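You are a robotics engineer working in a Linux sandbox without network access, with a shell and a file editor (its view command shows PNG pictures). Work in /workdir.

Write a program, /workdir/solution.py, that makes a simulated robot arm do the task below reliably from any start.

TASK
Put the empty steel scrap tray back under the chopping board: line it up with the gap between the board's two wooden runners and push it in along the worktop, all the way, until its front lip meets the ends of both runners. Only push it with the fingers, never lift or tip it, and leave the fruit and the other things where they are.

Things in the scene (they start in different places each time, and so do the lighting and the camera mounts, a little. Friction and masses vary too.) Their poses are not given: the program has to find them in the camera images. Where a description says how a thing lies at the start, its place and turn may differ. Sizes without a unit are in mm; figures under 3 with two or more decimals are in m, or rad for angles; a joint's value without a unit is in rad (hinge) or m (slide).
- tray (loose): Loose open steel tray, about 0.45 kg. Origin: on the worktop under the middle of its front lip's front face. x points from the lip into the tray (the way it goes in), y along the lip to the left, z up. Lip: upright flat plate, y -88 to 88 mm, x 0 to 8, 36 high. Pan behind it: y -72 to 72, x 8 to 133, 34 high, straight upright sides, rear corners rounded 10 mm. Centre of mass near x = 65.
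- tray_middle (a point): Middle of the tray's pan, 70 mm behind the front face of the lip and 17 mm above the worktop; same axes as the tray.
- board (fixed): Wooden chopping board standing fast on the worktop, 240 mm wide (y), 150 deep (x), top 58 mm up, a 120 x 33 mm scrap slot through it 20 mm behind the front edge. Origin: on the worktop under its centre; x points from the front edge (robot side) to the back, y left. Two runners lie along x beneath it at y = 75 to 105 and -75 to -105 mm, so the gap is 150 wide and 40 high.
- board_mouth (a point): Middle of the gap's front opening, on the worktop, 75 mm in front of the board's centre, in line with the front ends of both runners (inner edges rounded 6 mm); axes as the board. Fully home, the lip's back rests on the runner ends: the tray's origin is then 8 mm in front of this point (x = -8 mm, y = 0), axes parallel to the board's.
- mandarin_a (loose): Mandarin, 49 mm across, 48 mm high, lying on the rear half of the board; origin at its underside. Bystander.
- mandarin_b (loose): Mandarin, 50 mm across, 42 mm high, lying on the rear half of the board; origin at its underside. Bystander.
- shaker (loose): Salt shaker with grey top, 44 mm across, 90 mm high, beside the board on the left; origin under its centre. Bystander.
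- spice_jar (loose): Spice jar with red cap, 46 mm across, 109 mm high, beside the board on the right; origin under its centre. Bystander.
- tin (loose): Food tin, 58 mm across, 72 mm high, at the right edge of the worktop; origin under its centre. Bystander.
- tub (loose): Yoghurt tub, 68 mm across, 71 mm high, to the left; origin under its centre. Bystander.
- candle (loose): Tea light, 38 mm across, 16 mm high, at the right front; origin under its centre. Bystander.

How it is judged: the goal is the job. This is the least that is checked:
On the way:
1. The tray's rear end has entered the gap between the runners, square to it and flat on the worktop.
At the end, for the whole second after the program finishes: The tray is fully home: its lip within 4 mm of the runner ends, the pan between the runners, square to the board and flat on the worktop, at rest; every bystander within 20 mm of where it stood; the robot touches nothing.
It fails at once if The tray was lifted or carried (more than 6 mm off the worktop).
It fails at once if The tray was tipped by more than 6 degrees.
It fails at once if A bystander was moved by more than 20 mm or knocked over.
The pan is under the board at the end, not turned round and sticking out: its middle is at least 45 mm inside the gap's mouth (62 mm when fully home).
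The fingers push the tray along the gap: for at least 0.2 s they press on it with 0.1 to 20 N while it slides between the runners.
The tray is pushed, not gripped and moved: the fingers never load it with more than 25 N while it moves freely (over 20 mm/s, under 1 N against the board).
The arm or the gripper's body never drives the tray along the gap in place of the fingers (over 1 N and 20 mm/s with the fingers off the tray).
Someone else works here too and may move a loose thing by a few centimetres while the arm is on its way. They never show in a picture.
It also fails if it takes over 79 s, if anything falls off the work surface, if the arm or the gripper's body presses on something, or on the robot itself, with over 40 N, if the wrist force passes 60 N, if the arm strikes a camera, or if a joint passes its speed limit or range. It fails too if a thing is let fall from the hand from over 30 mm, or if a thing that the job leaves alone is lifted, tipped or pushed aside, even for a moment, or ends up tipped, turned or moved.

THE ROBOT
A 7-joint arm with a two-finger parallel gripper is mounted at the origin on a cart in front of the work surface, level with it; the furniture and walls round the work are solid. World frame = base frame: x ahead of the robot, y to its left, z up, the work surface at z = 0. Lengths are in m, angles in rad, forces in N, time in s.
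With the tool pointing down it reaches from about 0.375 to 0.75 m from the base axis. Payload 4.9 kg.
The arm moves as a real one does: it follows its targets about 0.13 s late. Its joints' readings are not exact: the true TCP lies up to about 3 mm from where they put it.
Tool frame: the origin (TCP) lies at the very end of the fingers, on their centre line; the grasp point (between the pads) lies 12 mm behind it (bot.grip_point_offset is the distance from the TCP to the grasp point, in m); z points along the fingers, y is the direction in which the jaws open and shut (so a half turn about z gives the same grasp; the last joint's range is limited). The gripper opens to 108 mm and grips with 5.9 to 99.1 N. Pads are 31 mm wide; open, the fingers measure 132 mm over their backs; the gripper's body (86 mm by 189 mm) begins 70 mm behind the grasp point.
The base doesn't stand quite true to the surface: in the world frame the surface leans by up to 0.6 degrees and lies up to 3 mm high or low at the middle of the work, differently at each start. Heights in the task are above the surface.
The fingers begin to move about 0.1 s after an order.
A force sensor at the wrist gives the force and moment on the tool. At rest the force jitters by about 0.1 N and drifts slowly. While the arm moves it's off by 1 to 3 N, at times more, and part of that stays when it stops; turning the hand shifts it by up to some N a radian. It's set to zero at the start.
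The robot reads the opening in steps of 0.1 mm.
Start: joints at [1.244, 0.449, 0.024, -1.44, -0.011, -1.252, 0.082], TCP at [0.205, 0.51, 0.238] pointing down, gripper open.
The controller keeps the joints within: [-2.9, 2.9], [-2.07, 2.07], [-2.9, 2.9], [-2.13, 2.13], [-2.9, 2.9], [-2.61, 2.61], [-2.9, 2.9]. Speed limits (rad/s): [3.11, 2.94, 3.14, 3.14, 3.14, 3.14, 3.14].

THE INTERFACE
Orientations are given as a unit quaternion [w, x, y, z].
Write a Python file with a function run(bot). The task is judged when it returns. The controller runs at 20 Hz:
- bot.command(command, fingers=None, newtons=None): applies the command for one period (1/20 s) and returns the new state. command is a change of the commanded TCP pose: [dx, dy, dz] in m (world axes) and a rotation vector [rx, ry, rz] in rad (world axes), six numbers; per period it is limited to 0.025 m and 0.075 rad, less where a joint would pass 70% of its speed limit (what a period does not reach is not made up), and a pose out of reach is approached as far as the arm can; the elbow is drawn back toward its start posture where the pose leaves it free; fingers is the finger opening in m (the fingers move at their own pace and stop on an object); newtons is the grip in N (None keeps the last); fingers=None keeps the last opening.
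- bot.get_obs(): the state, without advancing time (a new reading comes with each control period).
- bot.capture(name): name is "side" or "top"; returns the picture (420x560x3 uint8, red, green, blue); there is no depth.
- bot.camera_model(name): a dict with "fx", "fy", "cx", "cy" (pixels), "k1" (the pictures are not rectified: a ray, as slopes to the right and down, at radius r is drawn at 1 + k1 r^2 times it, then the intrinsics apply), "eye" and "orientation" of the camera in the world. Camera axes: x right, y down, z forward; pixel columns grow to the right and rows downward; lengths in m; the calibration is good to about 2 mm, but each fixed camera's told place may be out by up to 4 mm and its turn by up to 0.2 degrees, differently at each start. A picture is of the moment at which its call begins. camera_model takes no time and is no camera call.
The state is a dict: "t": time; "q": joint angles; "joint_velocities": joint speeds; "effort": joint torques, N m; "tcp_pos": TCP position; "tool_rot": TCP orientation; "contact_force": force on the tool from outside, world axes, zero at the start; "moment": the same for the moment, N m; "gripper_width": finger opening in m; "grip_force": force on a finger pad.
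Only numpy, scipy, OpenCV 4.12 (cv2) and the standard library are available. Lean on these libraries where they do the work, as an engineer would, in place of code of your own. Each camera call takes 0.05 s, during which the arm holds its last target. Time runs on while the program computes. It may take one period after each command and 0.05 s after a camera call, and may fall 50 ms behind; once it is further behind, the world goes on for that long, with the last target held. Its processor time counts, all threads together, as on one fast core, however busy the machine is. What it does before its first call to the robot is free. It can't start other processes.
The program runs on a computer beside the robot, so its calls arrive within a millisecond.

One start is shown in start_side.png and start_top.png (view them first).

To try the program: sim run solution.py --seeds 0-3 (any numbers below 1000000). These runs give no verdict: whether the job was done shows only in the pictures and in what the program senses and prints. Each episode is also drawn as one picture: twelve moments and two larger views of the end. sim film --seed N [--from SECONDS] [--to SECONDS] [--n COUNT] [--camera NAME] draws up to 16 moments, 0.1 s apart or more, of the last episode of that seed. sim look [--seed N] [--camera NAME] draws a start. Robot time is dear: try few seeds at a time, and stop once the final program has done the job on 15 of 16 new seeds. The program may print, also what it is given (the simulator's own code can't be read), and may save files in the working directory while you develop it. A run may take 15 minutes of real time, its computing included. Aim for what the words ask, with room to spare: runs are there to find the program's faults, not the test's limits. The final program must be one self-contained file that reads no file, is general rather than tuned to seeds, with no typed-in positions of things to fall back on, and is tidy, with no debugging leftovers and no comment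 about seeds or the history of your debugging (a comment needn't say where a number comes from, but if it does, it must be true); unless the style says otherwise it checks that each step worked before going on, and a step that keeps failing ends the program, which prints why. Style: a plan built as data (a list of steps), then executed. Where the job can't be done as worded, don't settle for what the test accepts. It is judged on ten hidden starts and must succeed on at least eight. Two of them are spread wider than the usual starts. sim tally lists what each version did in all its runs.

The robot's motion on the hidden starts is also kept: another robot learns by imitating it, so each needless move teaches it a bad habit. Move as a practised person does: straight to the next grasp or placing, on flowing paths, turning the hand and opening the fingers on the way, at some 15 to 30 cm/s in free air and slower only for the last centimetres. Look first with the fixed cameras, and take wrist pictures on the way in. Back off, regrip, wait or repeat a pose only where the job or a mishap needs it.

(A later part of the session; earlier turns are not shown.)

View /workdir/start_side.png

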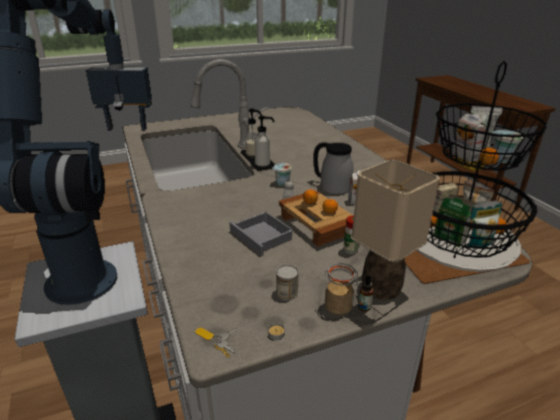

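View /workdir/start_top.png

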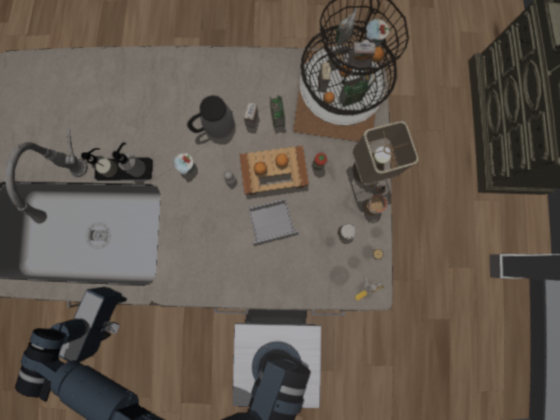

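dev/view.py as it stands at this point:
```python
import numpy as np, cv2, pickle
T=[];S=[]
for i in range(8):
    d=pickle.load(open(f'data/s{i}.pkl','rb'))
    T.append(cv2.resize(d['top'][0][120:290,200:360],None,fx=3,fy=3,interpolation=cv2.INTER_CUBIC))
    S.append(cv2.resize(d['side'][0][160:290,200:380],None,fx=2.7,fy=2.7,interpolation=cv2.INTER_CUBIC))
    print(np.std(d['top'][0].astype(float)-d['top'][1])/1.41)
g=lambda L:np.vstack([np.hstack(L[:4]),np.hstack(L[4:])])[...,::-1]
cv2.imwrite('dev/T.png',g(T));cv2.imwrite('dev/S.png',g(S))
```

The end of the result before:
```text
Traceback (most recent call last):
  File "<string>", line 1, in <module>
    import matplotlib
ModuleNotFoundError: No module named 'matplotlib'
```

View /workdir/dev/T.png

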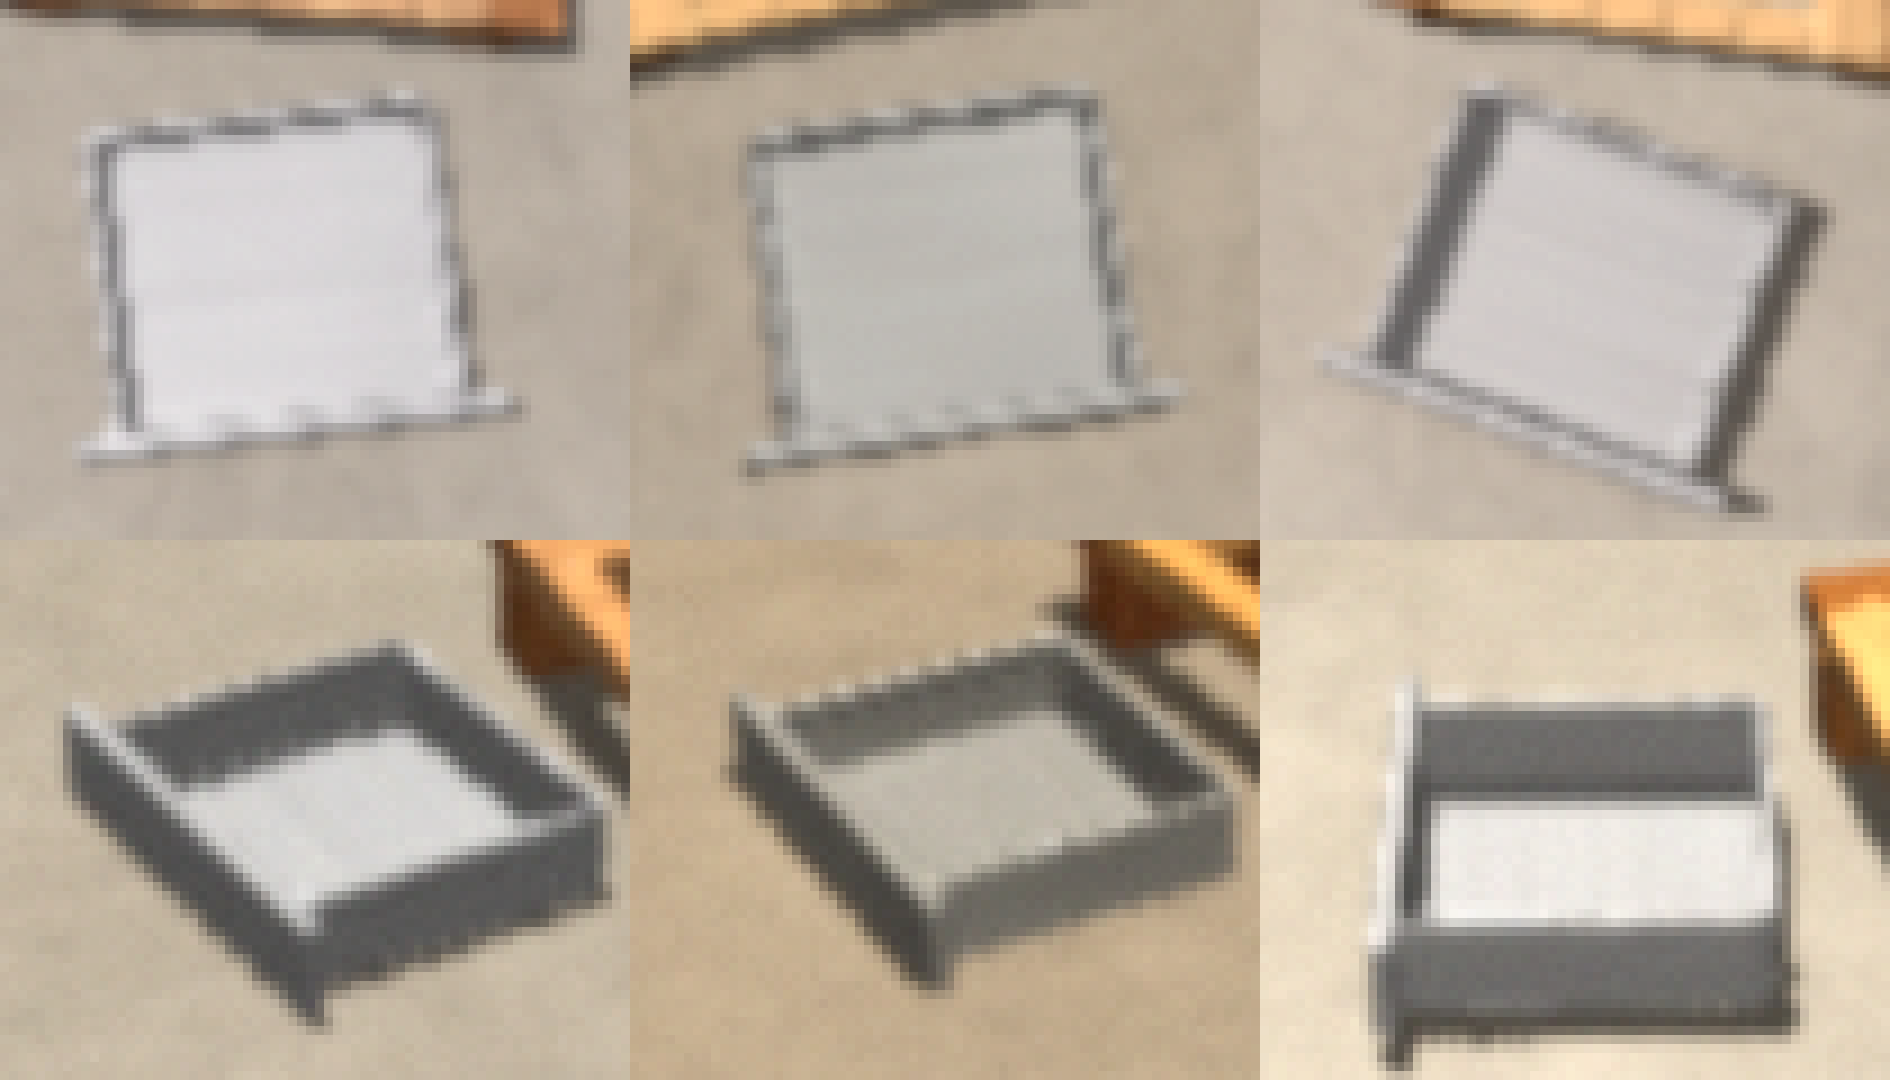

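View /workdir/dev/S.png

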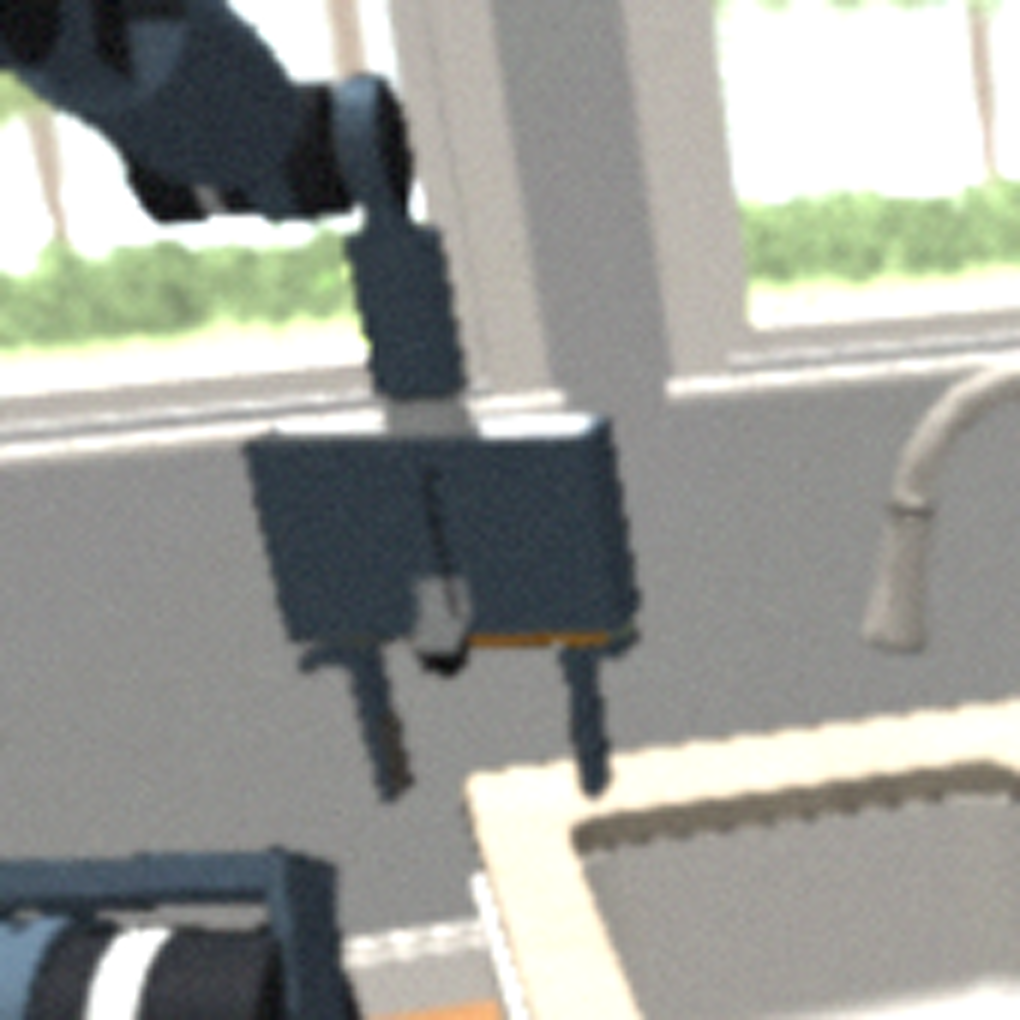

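```bash
cd /workdir; cat > dev/vis.py <<'E'
import cv2
import numpy as np
from scipy.optimize import least_squares
from scipy.spatial.transform import Rotation

cv2.setNumThreads(1)

# Sizes of the things, in their own frames.
LIP_T, LIP_Y, LIP_H = 0.008, 0.088, 0.036
PAN_X, PAN_Y, PAN_H, PAN_R = 0.133, 0.072, 0.034, 0.010
WALL, FLOOR = 0.003, 0.003
BOARD_X, BOARD_Y, BOARD_H = 0.150, 0.120, 0.058
GAP_Y, GAP_H, RUNNER_Y, RUNNER_R = 0.075, 0.040, 0.105, 0.006
BLUR = 0.7

def turn(xy, angle):
    xy, c, s = np.asarray(xy, float), np.cos(angle), np.sin(angle)
    return np.stack([c * xy[..., 0] - s * xy[..., 1], s * xy[..., 0] + c * xy[..., 1]], -1)

def compose(a, b):
    a, b = np.asarray(a, float), np.asarray(b, float)
    return np.concatenate([a[..., :2] + turn(b[..., :2], a[..., 2]), a[..., 2:] + b[..., 2:]], -1)

def relative(a, b):
    d = np.asarray(b, float) - a
    return np.concatenate([turn(d[..., :2], -np.asarray(a)[..., 2]), d[..., 2:]], -1)

def rectangle(x0, x1, y0, y1):
    return np.array([[x0, y0], [x1, y0], [x1, y1], [x0, y1]])

def at_height(outline, z):
    return np.column_stack([outline, np.full(len(outline), z)])

def prism(outline, z0, z1):
    return np.vstack([at_height(outline, z0), at_height(outline, z1)])

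class Camera:
    def __init__(self, name, model):
        self.name = name
        self.focal = np.array([model["fx"], model["fy"]])
        self.centre = np.array([model["cx"], model["cy"]])
        self.k1 = model["k1"]
        self.eye = np.array(model["eye"], float)
        self.axes = Rotation.from_quat(np.roll(model["orientation"], -1)).as_matrix()

    def project(self, points, pose=(0, 0, 0)):
        c, s = np.cos(pose[2]), np.sin(pose[2])
        to_camera = np.array([[c, s, 0], [-s, c, 0], [0, 0, 1]]) @ self.axes
        rays = points @ to_camera + (np.array([pose[0], pose[1], 0]) - self.eye) @ self.axes
        slopes = rays[:, :2] / rays[:, 2:]
        return slopes * (1 + self.k1 * (slopes ** 2).sum(1, keepdims=True)) * self.focal + self.centre

    def locate(self, pixel, z):
        matrix = np.array([[self.focal[0], 0, self.centre[0]], [0, self.focal[1], self.centre[1]], [0, 0, 1]])
        slopes = cv2.undistortPoints(np.reshape(pixel, (-1, 1, 2)).astype(float), matrix, np.array([self.k1, 0, 0, 0]))[:, 0]
        rays = at_height(slopes, 1.0) @ self.axes.T
        return self.eye[:2] + rays[:, :2] * (z - self.eye[2]) / rays[:, 2:]

def walls(outline, z0, z1, eye, inward=False):
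    """The upright faces along an anticlockwise outline that face the eye: (corners, 0 for x faces or 1 for y faces)"""
    faces = []
    for (ax, ay), (bx, by) in zip(outline.tolist(), np.roll(outline, -1, 0).tolist()):
        if ((by - ay) * (eye[0] - ax) - (bx - ax) * (eye[1] - ay) > 0) != inward:
            faces.append((np.array([[ax, ay, z0], [bx, by, z0], [bx, by, z1], [ax, ay, z1]]), abs(bx - ax) > abs(by - ay)))
    return faces

def pan_outline(inset):
    x, y, cut = PAN_X - inset, PAN_Y - inset, 0.6 * (PAN_R - inset)
    return np.array([[LIP_T, -y], [x - cut, -y], [x, cut - y], [x, y - cut], [x - cut, y], [LIP_T, y]])

def tray_faces(eye, shadow):
    """0 ground 1 ground shadow 2 floor shadow 3 floor 4 rim 5,6 inner 7,8 outer"""
    outer, inner, lip = pan_outline(0), pan_outline(WALL), rectangle(0, LIP_T, -LIP_Y, LIP_Y)
    faces = []
    for outline, h in ((outer, PAN_H), (lip, LIP_H)):
        hull = cv2.convexHull(np.float32(np.vstack([outline, outline + shadow * h])))[:, 0]
        faces.append((at_height(hull, 0), 1))
    lip_faces = [(q, 7 + k) for q, k in walls(lip, 0, LIP_H, eye)] + [(at_height(lip, LIP_H), 4)]
    _, lit = cv2.intersectConvexConvex(np.float32(inner * 1000), np.float32((inner + shadow * (PAN_H - FLOOR)) * 1000))
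    pan = [(at_height(inner, FLOOR), 2), (at_height(lit[:, 0] / 1000, FLOOR), 3)]
    pan += [(q, 5 + k) for q, k in walls(inner, FLOOR, PAN_H, eye, inward=True)]
    pan += [(q, 7 + k) for q, k in walls(outer, 0, PAN_H, eye)]
    pan.append((at_height(np.vstack([outer, inner[::-1]]), PAN_H), 4))
    return faces + (lip_faces + pan if eye[0] > LIP_T else pan + lip_faces)

STRIP=0.095
def board_faces(eye):
    top = rectangle(0, BOARD_X, -BOARD_Y, BOARD_Y)
    faces = []
    for y0, y1 in ((GAP_Y, RUNNER_Y), (-RUNNER_Y, -GAP_Y)):
        faces += [(q, 1) for q, _ in walls(rectangle(0, BOARD_X, y0, y1), 0, GAP_H, eye)]
    faces += [(q, 2) for q, _ in walls(top, GAP_H, BOARD_H, eye)]
    faces += [(at_height(top, BOARD_H), 3), (at_height(rectangle(0, BOARD_X, -STRIP, STRIP), BOARD_H), 4),
              (at_height(rectangle(0.020, 0.053, -0.06, 0.06), BOARD_H), 0),
              ]
    faces += [(q,5) for q,_ in walls(rectangle(0.020, 0.053, -0.06, 0.06),GAP_H,BOARD_H,eye,True)[:0]]
    return faces

FINE = 5
class Window:
    def __init__(self, camera, points, pose, margin):
        px = camera.project(points, pose)
        self.camera = camera
        self.corner = np.maximum(np.floor(px.min(0) - margin), 0).astype(int)
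        self.size = np.minimum(np.ceil(px.max(0) + margin), (560, 420)).astype(int) - self.corner

    def cut(self, picture):
        (u, v), (w, h) = self.corner, self.size
        return picture[v:v + h, u:u + w]

    def paint(self, faces, pose):
        canvas = np.zeros(self.size[::-1] * FINE, np.uint8)
        px = self.camera.project(np.vstack([f for f, _ in faces]), pose)
        px = np.round(((px - self.corner + 0.5) * FINE - 0.5) * 16).astype(np.int32)
        start = 0
        for corners, label in faces:
            cv2.fillPoly(canvas, [px[start:start + len(corners)]], int(label), shift=4)
            start += len(corners)
        return canvas

    def develop(self, canvas, shades):
        table = np.zeros(256, np.float32); table[:len(shades)] = shades
        small = cv2.resize(cv2.LUT(canvas, table), tuple(self.size), interpolation=cv2.INTER_AREA)
        return cv2.GaussianBlur(small, (5, 5), BLUR)

def eye_in(camera, pose):
    return turn(camera.eye[:2] - pose[:2], -pose[2])

def fit(window, picture, use, draw, start, steps, shades, noise, evals=10):
    """draw(params)->canvas"""
    seen = window.cut(picture)[use]
    n, k = len(start), len(shades)
    def residual(v):
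        return np.concatenate([window.develop(draw(start + v[:n] * steps), v[n:])[use] - seen, 0.3*(v[n:] - shades)])
    def jacobian(v):
        p = start + v[:n] * steps
        cols = [(window.develop(draw(p + d), v[n:]) - window.develop(draw(p - d), v[n:]))[use] / 2 for d in np.diag(steps)]
        canvas = draw(p)
        cols += [window.develop(canvas, e)[use] for e in np.eye(k)]
        return np.vstack([np.column_stack(cols), 0.3*np.eye(n + k)[n:]])
    v = np.concatenate([np.zeros(n), shades])
    for _ in range(evals):
        r, J = residual(v), jacobian(v)
        w = 1 / (1 + (r / noise) ** 2)
        H = J.T @ (J * w[:, None])
        d = np.linalg.solve(H + np.diag([30.]*n+[0]*k), -J.T @ (w * r))
        v += d
        if np.abs(d[:n]).max() < 0.03: break
    r = residual(v)
    return start + v[:n] * steps, v[n:], np.mean(np.log1p((r/noise)**2))
E
cat > dev/t1.py <<'E'
import sys; sys.path.insert(0,'dev')
from vis import *
import vis, pickle, time
np.set_printoptions(precision=1,suppress=True,linewidth=200)
def find_board(cam,img):
    rgb=img.astype(np.float32)
    # orthophoto
    res=0.004
    xs=np.arange(0.35,0.95,res); ys=np.arange(-0.35,0.35,res)
    g=np.stack(np.meshgrid(xs,ys,indexing='ij'),-1).reshape(-1,2)
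    m=cam.project(at_height(g,BOARD_H)).reshape(len(xs),len(ys),2).astype(np.float32)
    o=cv2.remap(rgb,m,None,cv2.INTER_LINEAR)
    k=np.median(o[...,0]/(o[...,2]+1))
    warm=rgb[...,0]-k*rgb[...,2]
    wood=(o[...,0]>1.3*k*o[...,2]+5).astype(np.float32)
    t=np.stack(np.meshgrid(*[np.arange(-38,39)*res]*2,indexing='ij'),-1)
    best=[]
    for yaw in np.radians(np.arange(-40,41,4)):
        l=turn(t,-yaw)
        d=np.maximum(abs(l[...,0])-.075,abs(l[...,1])-.12)
        T=np.where(d<0,1,np.where(d<.02,-1.5,0)).astype(np.float32)
        T[(abs(l[...,0]+.0385)<.0165)&(abs(l[...,1])<.06)]=-1
        _,s,_,(j,i)=cv2.minMaxLoc(cv2.matchTemplate(wood,T,cv2.TM_CCORR))
        best.append((s/(T>0).sum(),xs[i+38],ys[j+38],yaw))
    s,*p=max(best); p=compose(p,[-.075,0,0])
    w=Window(cam,prism(rectangle(0,.15,-.12,.12),0,.058),p,6)
    faces=board_faces(eye_in(cam,p))
    sil=(w.develop(w.paint([(f,1) for f,_ in faces],p),[0,1])>.5).astype(np.uint8)
    use=cv2.morphologyEx(sil,cv2.MORPH_GRADIENT,np.ones((7,7)))>0
    lv=np.median(w.cut(warm)[sil>0])
    p,sh,c=fit(w,warm,use,lambda q:w.paint(faces,q),p,np.array([.0015,.0015,.015]),lv*np.array([0,.4,.5,1,1]),10,15)
    return p,s,c,sh,np.hstack([w.cut(warm),w.develop(w.paint(faces,p),sh)])
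BOX=prism(rectangle(0,PAN_X,-LIP_Y,LIP_Y),0,LIP_H)
SH=np.array([1,.5,.55,1.15,1.15,.55,.55,.55,.55])
def search(cam,grey,p,yaws,reach,shades):
    best=[]
    for yaw in yaws:
        c=compose(p,[.065,0,0]); q=compose([c[0],c[1],yaw],[-.065,0,0])
        w=Window(cam,BOX,q,3); W=Window(cam,BOX,q,3+reach)
        T=w.develop(w.paint(tray_faces(eye_in(cam,q),np.zeros(2)),q),shades)
        _,s,_,loc=cv2.minMaxLoc(cv2.matchTemplate(W.cut(grey),T,cv2.TM_CCOEFF_NORMED))
        px=cam.project(np.array([[c[0],c[1],.017]]))+W.corner+loc-w.corner
        best.append((s,*compose([*cam.locate(px,.017)[0],yaw],[-.065,0,0])))
    b=max(best); return np.array(b[1:]),b[0]
def fit_tray(cam,grey,p,sd,shades,free=True):
    w=Window(cam,BOX,p,7)
    sil=(w.develop(w.paint(tray_faces(eye_in(cam,p),np.zeros(2)),p),[0]+[1]*8)>.5).astype(np.uint8)
    use=cv2.dilate(sil,np.ones((9,9)))>0
    bo=w.develop(w.paint([(f,1) for f,_ in board_faces(eye_in(cam,B))],B),[0,1])>.02
    use&=~bo
    dr=lambda q:w.paint(tray_faces(eye_in(cam,q),turn(q[3:] if free else sd,-q[2])),q)
    q,sh,c=fit(w,grey,use,dr,np.r_[p,sd] if free else p,np.array([.0015,.0015,.015,.05,.05])[:5 if free else 3],shades,8,15)
    return q,sh,c,np.hstack([w.cut(grey),w.develop(dr(q),sh)])
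if __name__=='__main__':
  rows=[]
  for i in range(8):
    d=pickle.load(open(f'data/s{i}.pkl','rb'))
    top,side=Camera('top',d['top_m']),Camera('side',d['side_m'])
    t=time.time();B,s,c,sh,v=find_board(top,d['top'][0]);t1=time.time()
    U=np.array([1e3,1e3,57.3])
    print(i,'board',B*U,round(s,2),round(c,2),sh,round(t1-t,3))
    gs=d['side'][0].astype(np.float32).mean(2);gt=d['top'][0].astype(np.float32).mean(2)
    p,s=search(side,gs,compose(B,[-.18,0,0]),B[2]+np.radians(np.arange(-42,43,7)),35,SH)
    p,s=search(side,gs,p,p[2]+np.radians(np.arange(-8,9,2)),5,SH); t2=time.time()
    print('  coarse',p*U,round(s,2),round(t2-t1,3))
    V=[v*1.5]
    for cam,g in((side,gs),(top,gt)):
        lv=np.median(Window(cam,BOX,p,15).cut(g))
        R=[fit_tray(cam,g,p,np.array(sd),SH*lv) for sd in((.15,.15),(-.15,.15),(.15,-.15),(-.15,-.15))]
        R.sort(key=lambda r:r[2])
        for q,sh,c,v in R[:2]: print('  ',cam.name,q[:3]*U,'rel',relative(B,compose(q[:3],[.065,0,0]))*U,q[3:]*100,round(c,3),sh)
        V.append(R[0][3]*1.5)
    print(time.time()-t2)
    rows.append(np.hstack([np.pad(x,((0,80-x.shape[0]),(0,190-x.shape[1]))) for x in V]))
  cv2.imwrite('dev/T.png',cv2.resize(np.vstack(rows),None,fx=3,fy=3,interpolation=cv2.INTER_NEAREST))
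E
python3 dev/t1.py
```

View /workdir/dev/T.png

```text
0 board [700.1  37.6  -4.3] 0.93 0.07 [ 1.2 14.  21.1 62.7 53.3] 0.149
  coarse [524.4  25.4   4.7] 0.79 0.066
   side [525.7  26.6   6.7] rel [-109.2  -11.6   11. ] [  1.4 -21.9] 0.259 [121.3  74.1  60.4 141.4 140.5  54.4  58.7  54.7  58.2]
   side [525.6  26.4   6.8] rel [-109.3  -11.8   11.1] [  3.2 -21.5] 0.261 [121.3  78.1  59.3 141.3 139.5  54.   58.5  54.5  58.2]
   top [530.   22.4   7.1] rel [-104.8  -15.    11.4] [  0.5 -14.6] 0.193 [116.2  48.   65.3 144.2 132.8  62.1  73.3  63.3  64. ]
   top [524.8  18.1   6.9] rel [-109.5  -19.9   11.2] [ 2.1 33.6] 0.227 [115.9 120.1 130.1 144.4  94.8 129.5  61.4 122.6  64. ]
1.2004938125610352
1 board [616.  176.3  10.2] 0.93 0.08 [ 0.7 16.1  1.3 62.3 57.3] 0.146
  coarse [450.7 120.1   8.2] 0.7 0.064
   side [452.2 125.1   7.3] rel [-105.4  -24.6   -2.9] [-16.7  11.8] 0.363 [113.8  95.7  30.5 121.2 121.6  49.9  66.1  45.7  68.2]
   side [452.4 124.6   7.5] rel [-105.3  -25.    -2.7] [-13.1  11.5] 0.376 [113.9  81.8  17.1 121.1 120.5  50.5  66.1  46.   68.2]
   top [448.4 135.4   7.7] rel [-107.2  -13.3   -2.5] [-20.4  15.9] 0.179 [111.6  92.2  62.  123.2 117.1  90.9  72.1   8.5  50. ]
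   top [446.9 128.9   7.6] rel [-109.9  -19.7   -2.6] [-17.   46.9] 0.209 [112.2  97.8  96.4 123.2 112.4  43.8 119.1 -76.8  86.6]
1.2066130638122559
2 board [644.5 -34.2  -9.5] 0.94 0.07 [ 0.9 10.7 11.9 59.9 58.1] 0.075
  coarse [479.5  23.3 -21.5] 0.86 0.061
   side [482.9  33.1 -22.1] rel [-107.1   25.5  -12.6] [ -1.3 -46.3] 0.242 [142.6  51.6  51.5 155.4 152.5  42.   71.3  62.4  72.2]
   side [482.8  33.1 -22.1] rel [-107.2   25.5  -12.5] [ -1.  -46.9] 0.243 [142.7  52.2  49.7 155.3 152.9  43.9  71.4  62.6  72.2]
   top [485.1  29.5 -22.1] rel [-104.3   22.3  -12.5] [ -1.8 -55.3] 0.171 [122.   61.5  64.4 134.4 130.   77.3 103.1  73.4  67.1]
   top [482.8  12.3 -22. ] rel [-103.8    5.   -12.5] [ 5.8 42.3] 0.229 [122.4  65.2  55.8 134.3  90.3 128.4  48.3 267.5  67.1]
1.2058660984039307
3 board [653.2  12.5   2. ] 0.92 0.1 [ 0.9 11.3 13.3 58.7 53. ] 0.071
  coarse [475.6 -12.1  -9. ] 0.81 0.062
   side [474.9 -11.1  -7.7] rel [-114.9  -28.4   -9.6] [-1.8 -3.8] 0.282 [123.  302.5  66.9 131.3 131.7  48.1  45.9  54.8  45.7]
   side [475.1 -11.1  -7.6] rel [-114.7  -28.4   -9.6] [-3.2 -5.5] 0.283 [122.9 222.   44.9 131.4 132.5  49.1  46.   55.7  45.7]
   top [474.7  -5.6  -7.7] rel [-114.9  -22.8   -9.6] [23.9 12.5] 0.177 [116.8 107.5 137.9 150.7 127.3  94.4  78.9  79.4  64.7]
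   top [474.9  -4.6  -7.7] rel [-114.7  -21.9   -9.6] [ 16.8 -14.2] 0.178 [116.7 104.4 134.3 150.6 127.8  93.8  74.6  78.1  64.7]
1.17348313331604
4 board [683.4  31.7  -9.9] 0.63 0.19 [ 0.5 13.4  2.5 70.6 36.8] 0.079
  coarse [515.7  38.3 -18.9] 0.9 0.06
   side [518.5  40.1 -19. ] rel [-99.8 -30.4  -9.1] [-14.1  -8.7] 0.195 [121.6 113.6  73.  133.6 122.8  59.6  54.8  43.9  55.8]
   side [517.5  39.9 -18.8] rel [-100.6  -30.4   -8.9] [ 13.8 -36.5] 0.203 [121.6 120.1 114.5 133.9 124.2  43.7  54.2  43.1  55.7]
   top [513.8  38.9 -19.5] rel [-104.2  -32.9   -9.6] [32.8 10.4] 0.146 [133.4 119.  141.9 159.7 134.4  51.8  38.7  42.1  73.5]
   top [517.2  42.7 -19.5] rel [-101.6  -28.6   -9.6] [-21.8 -16.9] 0.151 [133.2 118.3 105.9 159.6 136.4  75.1  97.9  70.7  73.5]
1.14015793800354
5 board [687.8  92.6  -5. ] 0.6 0.17 [ 0.5  8.4  1.4 65.5 33.1] 0.045
  coarse [508.8  96.8 -19. ] 0.94 0.06
   side [508.7  92.7 -17.7] rel [-115.1  -29.7  -12.6] [14.9 26.9] 0.291 [141.9  75.6  79.6 162.8 153.7  62.6  52.3  44.7  54.7]
   side [508.5  92.3 -17.7] rel [-115.2  -30.3  -12.7] [-6.9 -1. ] 0.299 [141.7 166.4 184.2 162.7 151.7  54.2  52.   41.9  54.5]
   top [512.9  97.4 -18. ] rel [-111.4  -25.1  -13. ] [-20.6 -32. ] 0.112 [130.4 113.3 109.3 157.9 136.   81.4 108.7  92.   19. ]
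   top [511.6  97.6 -18. ] rel [-112.6  -24.9  -12.9] [ -0.7 -38. ] 0.12 [130.3 113.1 110.4 157.9 134.5  66.3 106.1  69.1  31.9]
1.187807559967041
6 board [632.9 125.4  -2.7] 0.46 0.07 [ 1.3 12.2  2.9 58.4 28.8] 0.089
  coarse [476.9 166.5  -7.7] 0.79 0.057
   side [478.3 163.7  -7.9] rel [-91.6  25.1  -5.1] [-15.5  25.8] 0.264 [118.7  77.9  71.9 143.5 137.9  49.6  62.1  44.3  62.7]
   side [478.2 163.8  -7.9] rel [-91.6  25.2  -5.1] [-17.1  16.1] 0.273 [118.7  78.4  74.2 143.4 137.9  49.1  62.   44.3  62.6]
   top [474.4 156.1  -7.3] rel [-95.   17.9  -4.6] [-21.8 -10.7] 0.208 [114.4  89.   82.  138.8 125.   81.   90.3  44.4  97.1]
   top [475.2 156.8  -7.4] rel [-94.3  18.6  -4.7] [-24. -13.] 0.209 [114.3  90.4  80.1 138.8 126.4  87.6  97.8  37.9 106.2]
1.1080048084259033
7 board [664.2 -23.7   8.8] 0.93 0.06 [ 0.8  7.5 12.8 55.9 46.2] 0.078
  coarse [482.8   5.8  15.8] 0.82 0.067
   side [483.2   7.6  15.3] rel [-109.5   66.     6.4] [ 6.7 12. ] 0.31 [159.1  79.5  86.4 166.2 171.3  53.6  50.7  53.3  55.2]
   side [483.4   7.3  15.5] rel [-109.3   65.9    6.7] [12.6 17.3] 0.313 [159.  179.2  86.4 166.4 170.2  53.9  50.5  53.4  55.2]
   top [489.7   1.6  15.5] rel [-104.    59.3    6.7] [-23.4  21.7] 0.11 [111.7  99.7  91.8 133.  116.2  77.8  86.3  78.6  61.6]
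   top [487.3   7.1  15.6] rel [-105.5   65.1    6.7] [-11.7 -25.3] 0.114 [111.7  99.4 109.5 133.  113.4  67.7  24.1  65.8  61.6]
1.246034860610962
[ WARN:0@12.101] global loadsave.cpp:1063 imwrite_ Unsupported depth image for selected encoder is fallbacked to CV_8U.
```

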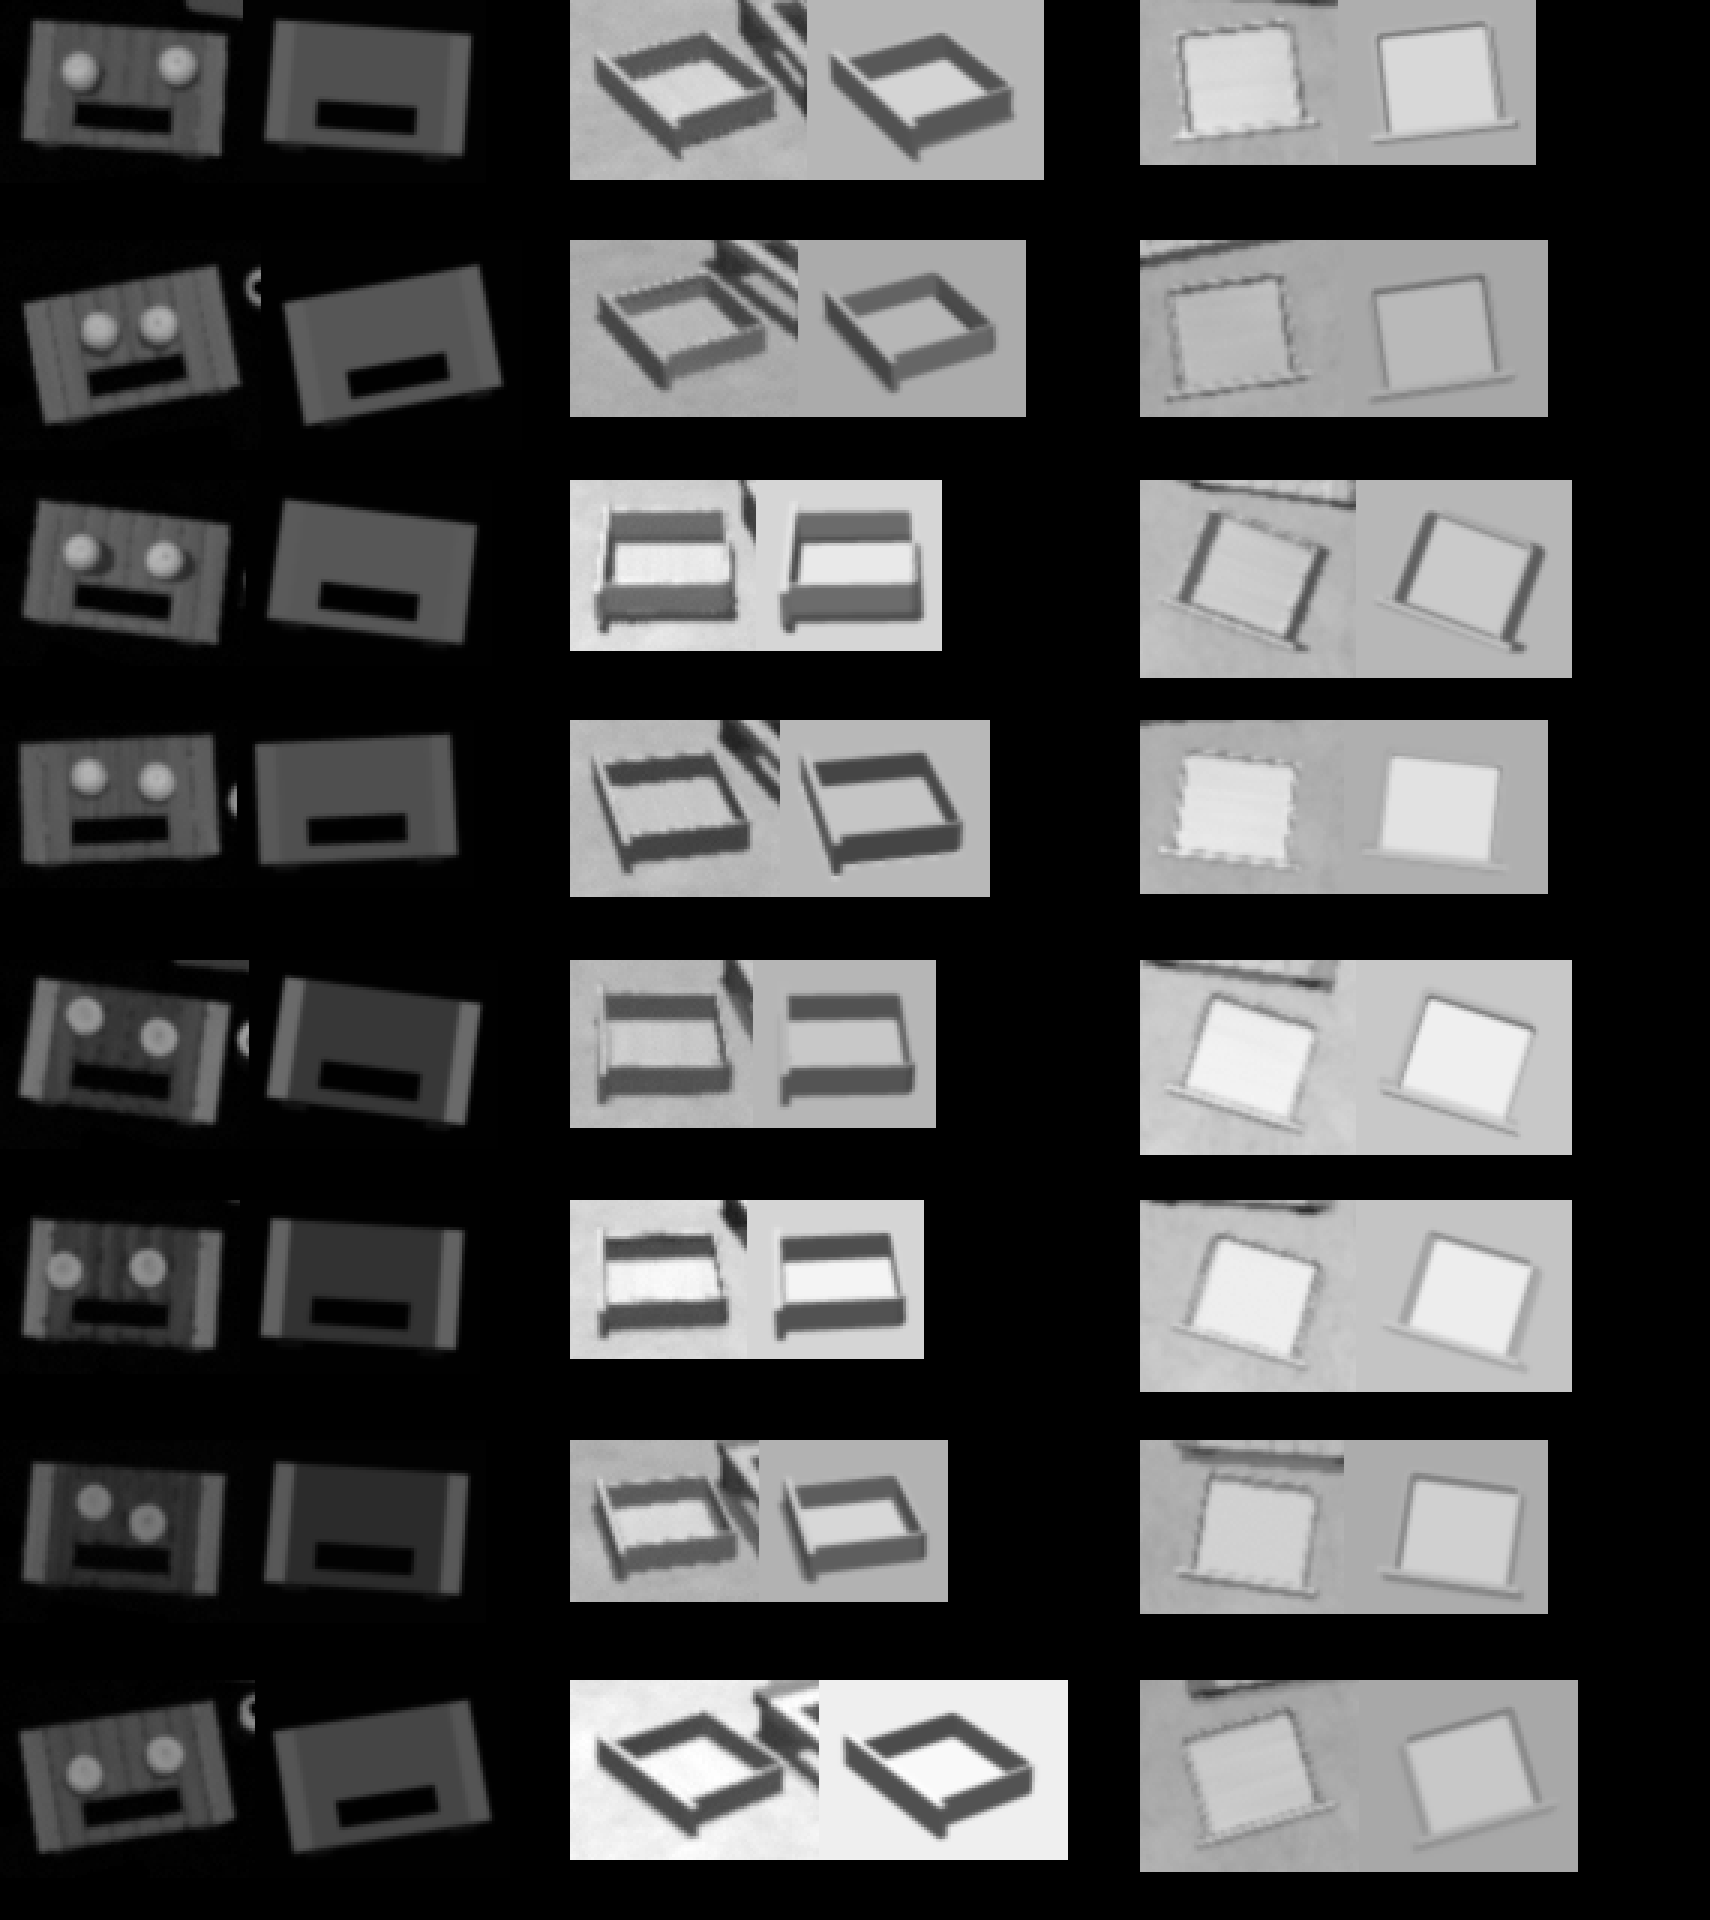

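```bash
cd /workdir; cat > dev/t2.py <<'E'
import sys; sys.path.insert(0,'dev')
from t1 import *
import t1
U=np.array([1e3,1e3,57.3])
def fit2(window, picture, use, draw, start, steps, shades, prior, noise, evals=12):
    seen = window.cut(picture)[use]
    n, k = len(start), len(shades)
    v = np.concatenate([np.zeros(n), shades])
    for _ in range(evals):
        p = start + v[:n] * steps
        cols = [(window.develop(draw(p + d), v[n:]) - window.develop(draw(p - d), v[n:]))[use] / 2 for d in np.diag(steps)]
        canvas = draw(p)
        A=np.column_stack([window.develop(canvas, e)[use] for e in np.eye(k)])
        J=np.column_stack(cols+[A]); r=A@v[n:]-seen
        w = 1 / (1 + (r / noise) ** 2)
        H = J.T @ (J * w[:, None]); g=-J.T @ (w * r)
        H[n:,n:]+=prior.T@prior; g[n:]-=prior.T@prior@v[n:]
        d = np.linalg.solve(H + np.diag([30.]*n+[1e-3]*k), g)
        v += d
        if np.abs(d[:n]).max() < 0.02: break
    return start + v[:n] * steps, v[n:], (np.sum(np.log1p((r/noise)**2))+np.sum((prior@v[n:]/noise)**2))/len(r)
P=np.zeros((7,9))
P[0,[1,0]]=3*np.array([1,-.52]);P[1,[2,3]]=3*np.array([1,-.5]);P[2,[4,3]]=10*np.array([1,-1])
for j in range(4):P[3+j,[5+j,3]]=2*np.array([1,-.42])
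def ft(cam,grey,p,sd,shades,B):
    w=Window(cam,BOX,p,7)
    sil=(w.develop(w.paint(tray_faces(eye_in(cam,p),np.zeros(2)),p),[0]+[1]*8)>.5).astype(np.uint8)
    use=cv2.dilate(sil,np.ones((9,9)))>0
    bo=w.develop(w.paint([(f,1) for f,_ in board_faces(eye_in(cam,B))],B),[0,1])>.02
    use&=~bo
    dr=lambda q:w.paint(tray_faces(eye_in(cam,q),turn(q[3:],-q[2])),q)
    q,sh,c=fit2(w,grey,use,dr,np.r_[p,sd],np.array([.0015,.0015,.015,.05,.05]),shades,P,12)
    return q,sh,c,np.hstack([w.cut(grey),w.develop(dr(q),sh)])
D=[]
for i in range(8):
    d=pickle.load(open(f'data/s{i}.pkl','rb'))
    top,side=Camera('top',d['top_m']),Camera('side',d['side_m'])
    B,s,c,sh,v=find_board(top,d['top'][0])
    gs=d['side'][0].astype(np.float32).mean(2);gt=d['top'][0].astype(np.float32).mean(2)
    p,s=search(side,gs,compose(B,[-.18,0,0]),B[2]+np.radians(np.arange(-42,43,7)),35,SH)
    p,s=search(side,gs,p,p[2]+np.radians(np.arange(-8,9,2)),5,SH)
    rgb=d['side'][0].astype(np.float32)
    w=Window(side,BOX,p,15); k=np.median(w.cut(rgb[...,0])/w.cut(rgb[...,2])); warm=rgb[...,0]-k*rgb[...,2]
    w=Window(side,prism(rectangle(0,.15,-.12,.12),0,.058),B,6)
    faces=board_faces(eye_in(side,B))
    use=cv2.dilate((w.develop(w.paint([(f,1) for f,_ in board_faces(eye_in(side,B))],B),[0,1])>.5).astype(np.uint8),np.ones((7,7)))>0
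    Bs,sh,c=fit(w,warm,use,lambda q:w.paint(faces,q),B,np.array([.0015,.0015,.015]),60*np.array([0,.4,.5,1,1]),10,25)
    print(i,'B',B*U,'side-top',(Bs-B)*U,sh)
    for cam,g,b in((side,gs,Bs),(top,gt,B)):
        lv=np.median(Window(cam,BOX,p,15).cut(g))
        R=[ft(cam,g,p,np.array(sd),SH*lv,B) for sd in((0,0),(.25,0),(-.25,0),(0,-.25),(0,.25))]
        R.sort(key=lambda r:r[2])
        for q,sh,c,v in R[:3]: print('  ',cam.name,'rel',relative(b,compose(q[:3],[.065,0,0]))*U,q[3:]*100,round(c,3),sh)
        D.append((cam,g,R[0][0],R[0][1],B))
for name,vals in(('WALL',(.002,.003,.004,.005,.006)),('FLOOR',(.001,.002,.003,.004,.005)),('BLUR',(.5,.6,.7,.8,.9))):
    cs=[]
    for x in vals:
        setattr(vis,name,x)
        c=np.array([ft(cam,g,q[:3],q[3:],sh,B)[2] for cam,g,q,sh,B in D]); cs.append(c.mean()); print(name,x,c[::2].mean(),c[1::2].mean())
    setattr(vis,name,vals[np.argmin(cs)])
E
python3 dev/t2.py
```

```text
0 B [700.1  37.6  -4.3] side-top [-4.7  1.1  0.3] [ 2.5 25.4 31.  91.4 78.3]
   side rel [-104.6  -11.8   10.6] [  1.7 -20.8] 0.166 [121.3  68.9  66.5 140.9 140.7  54.9  58.2  54.9  58.6]
   side rel [-104.6  -11.8   10.5] [  1.5 -20.7] 0.166 [121.3  69.3  66.2 140.9 140.7  54.8  58.4  54.9  58.3]
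   side rel [-104.4  -11.7   10.6] [ -0.  -21.5] 0.169 [121.4  68.4  66.6 140.9 140.8  55.1  58.5  54.8  58.5]
   top rel [-104.3  -14.5   11.2] [ 13.8 -15.7] 0.114 [115.8  59.8  71.5 143.9 141.9  61.9  60.2  52.2  60.4]
   top rel [-104.4  -14.6   11.3] [ 12.9 -14.9] 0.115 [115.9  60.4  70.4 143.8 141.7  60.2  59.9  50.7  60.4]
   top rel [-104.4  -14.5   11.2] [ 13.3 -15.5] 0.116 [115.8  60.5  70.  143.9 141.8  61.3  62.7  51.4  60.4]
1 B [616.  176.3  10.2] side-top [  5.9 -14.7   0.4] [-1.3 33.1 42.8 90.  89.7]
   side rel [-108.5   -8.7   -3.2] [-13.9  18.1] 0.265 [113.9  65.4  57.2 121.1 121.6  49.4  65.8  47.3  68.2]
   side rel [-108.3   -8.7   -3.2] [-13.9  22.6] 0.267 [113.9  65.2  56.5 121.2 121.5  49.6  65.8  47.2  68.3]
   side rel [-108.4   -8.7   -3.1] [-13.8  29.1] 0.27 [113.8  65.3  57.3 121.2 121.3  49.7  65.7  47.2  68.3]
   top rel [-107.8  -13.1   -2.7] [-13.6  16.1] 0.11 [111.9  61.2  57.6 122.9 122.   60.   65.7  50.   53.9]
   top rel [-108.   -14.5   -2.7] [-12.9  12.4] 0.155 [111.6  62.1  59.8 122.8 121.7  59.4  71.2  51.2  51.2]
   top rel [-108.1  -14.6   -2.7] [-11.9  13.9] 0.161 [111.7  61.9  61.8 122.7 121.2  58.4  72.2  49.7  51.9]
2 B [644.5 -34.2  -9.5] side-top [-0.8  6.1  0.2] [ 1.9 35.1 41.7 95.3 93.3]
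   side rel [-105.4   20.1  -12.6] [ -1.2 -49. ] 0.162 [142.8  57.4  57.2 155.  154.5  50.1  71.   62.1  72. ]
   side rel [-105.5   20.1  -12.7] [ -0.9 -49.3] 0.162 [142.8  57.1  57.2 155.  154.4  51.4  70.9  62.4  72.1]
   side rel [-105.4   20.2  -12.7] [ -1.2 -49.3] 0.164 [142.8  57.2  57.1 155.  154.8  51.8  71.1  62.1  72.1]
   top rel [-104.6   21.7  -12.8] [ -0.3 -53.6] 0.094 [122.1  61.   65.5 134.3 132.9  69.6  69.4  53.5  56.4]
   top rel [-104.5   21.5  -12.8] [ -0.4 -53.2] 0.098 [122.1  61.1  65.1 134.3 133.3  70.1  69.1  56.6  56.4]
   top rel [-104.5   21.7  -13. ] [ -0.  -53.1] 0.101 [122.1  61.2  64.9 134.3 133.   68.6  67.6  55.5  56.4]
3 B [653.2  12.5   2. ] side-top [-2.2 -6.2 -0. ] [ 1.7 15.1 23.5 79.5 82.4]
   side rel [-112.2  -22.    -9.6] [10.3 24.6] 0.189 [124.   64.5  65.6 131.2 131.9  51.1  46.5  58.9  46.4]
   side rel [-112.2  -22.    -9.6] [12.3 29.9] 0.189 [124.   64.5  65.6 131.2 132.   51.1  46.5  58.9  46.5]
   side rel [-112.2  -22.    -9.6] [10.9 26.8] 0.195 [124.   64.5  65.6 131.2 131.9  51.1  46.5  59.4  46.5]
   top rel [-113.8  -23.7  -10.2] [14.3  3.5] 0.128 [116.2  60.7  76.4 150.2 146.8  65.8  63.4  62.4  63.1]
   top rel [-113.7  -23.9  -10. ] [13.9  4.5] 0.134 [116.1  60.3  77.5 150.3 147.   70.   65.9  62.8  63.1]
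   top rel [-113.3  -23.4   -9.8] [-1.1  5.7] 0.139 [116.1  60.2  75.3 149.7 145.2  67.5  61.4  66.5  62.9]
4 B [683.4  31.7  -9.9] side-top [ 3.6 -2.   0.5] [ 2.  22.  22.4 95.  72.7]
   side rel [-104.2  -28.7   -9.5] [ 2.  19.3] 0.131 [121.6  64.9  64.2 131.8 128.7  52.4  54.   50.   55.7]
   side rel [-104.5  -28.7   -9.3] [-1.8  4.1] 0.135 [121.6  65.9  65.7 131.8 129.1  49.   54.1  47.7  55.7]
   side rel [-104.6  -28.6   -9.3] [19.6 32.4] 0.138 [121.1  63.4  66.4 132.1 129.9  44.3  53.8  48.2  55.7]
   top rel [-102.   -30.4   -9.5] [-9.8 -7.5] 0.144 [133.   78.9  75.5 158.1 152.   62.1  65.3  68.8  66.4]
   top rel [-103.   -30.3   -9.5] [ 10.2 -13.5] 0.148 [132.5  70.7  79.5 158.3 153.   43.2  61.8  42.5  66.5]
   top rel [-101.8  -30.8   -9.3] [-10.4  -6.7] 0.148 [132.9  77.5  75.8 158.2 152.2  64.1  63.1  73.9  66.4]
5 B [687.8  92.6  -5. ] side-top [2.9 4.8 0.2] [  1.8  20.6  33.1 113.   77.3]
   side rel [-117.6  -34.4  -12.8] [7.4 2.1] 0.183 [141.7  74.   80.8 162.  159.8  64.4  52.8  55.5  55.1]
   side rel [-117.7  -34.3  -12.8] [11.2 14.5] 0.185 [141.7  73.7  80.9 162.  159.9  64.1  52.8  54.2  55.4]
   side rel [-117.6  -34.3  -12.9] [7.4 1.5] 0.187 [141.8  74.1  80.8 162.1 160.   63.8  52.9  55.1  55.3]
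   top rel [-113.3  -33.   -13.4] [17.6 16.1] 0.116 [129.9  69.7  76.2 156.9 151.8  58.5  65.9  59.7  59. ]
   top rel [-113.6  -32.9  -13.3] [18.2 15.7] 0.131 [129.6  66.7  78.1 156.9 151.2  60.2  64.2  50.3  59.6]
   top rel [-112.5  -27.9  -13. ] [  9.1 -16.5] 0.17 [129.8  78.3  79.8 156.6 151.5  57.   74.4  58.6  65.8]
6 B [632.9 125.4  -2.7] side-top [ 6.   7.6 -0.2] [ 0.2 32.5 36.5 90.7 77.2]
   side rel [-97.   16.9  -4.8] [-15.4  12.7] 0.174 [118.6  67.6  69.4 142.5 141.   51.2  62.1  46.6  62.6]
   side rel [-97.1  16.9  -4.9] [-15.4   9.9] 0.178 [118.7  68.4  68.7 142.7 141.5  51.7  62.2  48.2  62.9]
   side rel [-97.   16.9  -4.8] [-15.2  15.3] 0.179 [118.7  67.5  68.8 142.6 141.1  52.5  62.1  47.8  62.9]
   top rel [-95.7  15.9  -4.6] [-10.3  13.3] 0.16 [113.7  66.4  69.3 138.1 134.4  65.5  61.2  57.4  57.3]
   top rel [-95.6  15.7  -4.6] [-10.9  13.4] 0.163 [113.5  66.1  69.1 138.  133.9  66.8  61.8  58.5  51.3]
   top rel [-95.3  16.7  -4.5] [-14.1  -3.3] 0.166 [113.9  69.5  69.2 137.8 133.9  67.4  61.9  57.1  58.4]
7 B [664.2 -23.7   8.8] side-top [-4.3  2.7 -0.7] [ 6.1 19.2 23.8 93.6 97.9]
   side rel [-106.2   61.4    7.3] [12.4 18.5] 0.189 [159.2  82.8  83.1 166.2 166.9  55.3  51.3  54.4  55.8]
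   side rel [-106.1   61.4    7.3] [ 3.4 15.1] 0.19 [159.1  82.7  83.1 166.3 167.   55.2  51.4  54.3  55.6]
   side rel [-106.2   61.4    7.2] [13.1 10.8] 0.2 [159.1  82.7  83.3 166.6 167.7  55.2  51.3  54.5  56.4]
   top rel [-105.2   62.3    6.5] [-7.2  7.5] 0.101 [111.3  64.2  64.6 131.8 127.3  59.   51.   59.8  55.4]
   top rel [-105.    62.5    7. ] [-7.9  7.1] 0.106 [111.3  61.7  65.1 131.7 126.3  62.8  52.5  56.2  55.3]
   top rel [-105.5   65.7    6.5] [ -1.  -14.2] 0.11 [111.   57.7  73.7 131.9 126.3  56.1  46.4  57.6  55.4]
WALL 0.002 0.21608206687784673 0.1352525200850524
WALL 0.003 0.18895222791857613 0.1228933784395164
WALL 0.004 0.18513020737402078 0.12171579079730424
WALL 0.005 0.19461961086203045 0.1337196363005956
WALL 0.006 0.21593988020627786 0.15545463681742688
FLOOR 0.001 0.20584403596401019 0.11979624657041091
FLOOR 0.002 0.19159218613374682 0.11998229151518296
FLOOR 0.003 0.18513020737402078 0.12171579079730424
FLOOR 0.004 0.19370755353511082 0.12498830052988899
FLOOR 0.005 0.2095697016557593 0.12167459795319932
BLUR 0.5 0.23879855042599712 0.17738175017831104
BLUR 0.6 0.20212888256808648 0.1407264894840841
BLUR 0.7 0.18513020737402078 0.12171579079730424
BLUR 0.8 0.18100451204339874 0.11092511996375876
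BLUR 0.9 0.18081660031805702 0.10714185255344025
```

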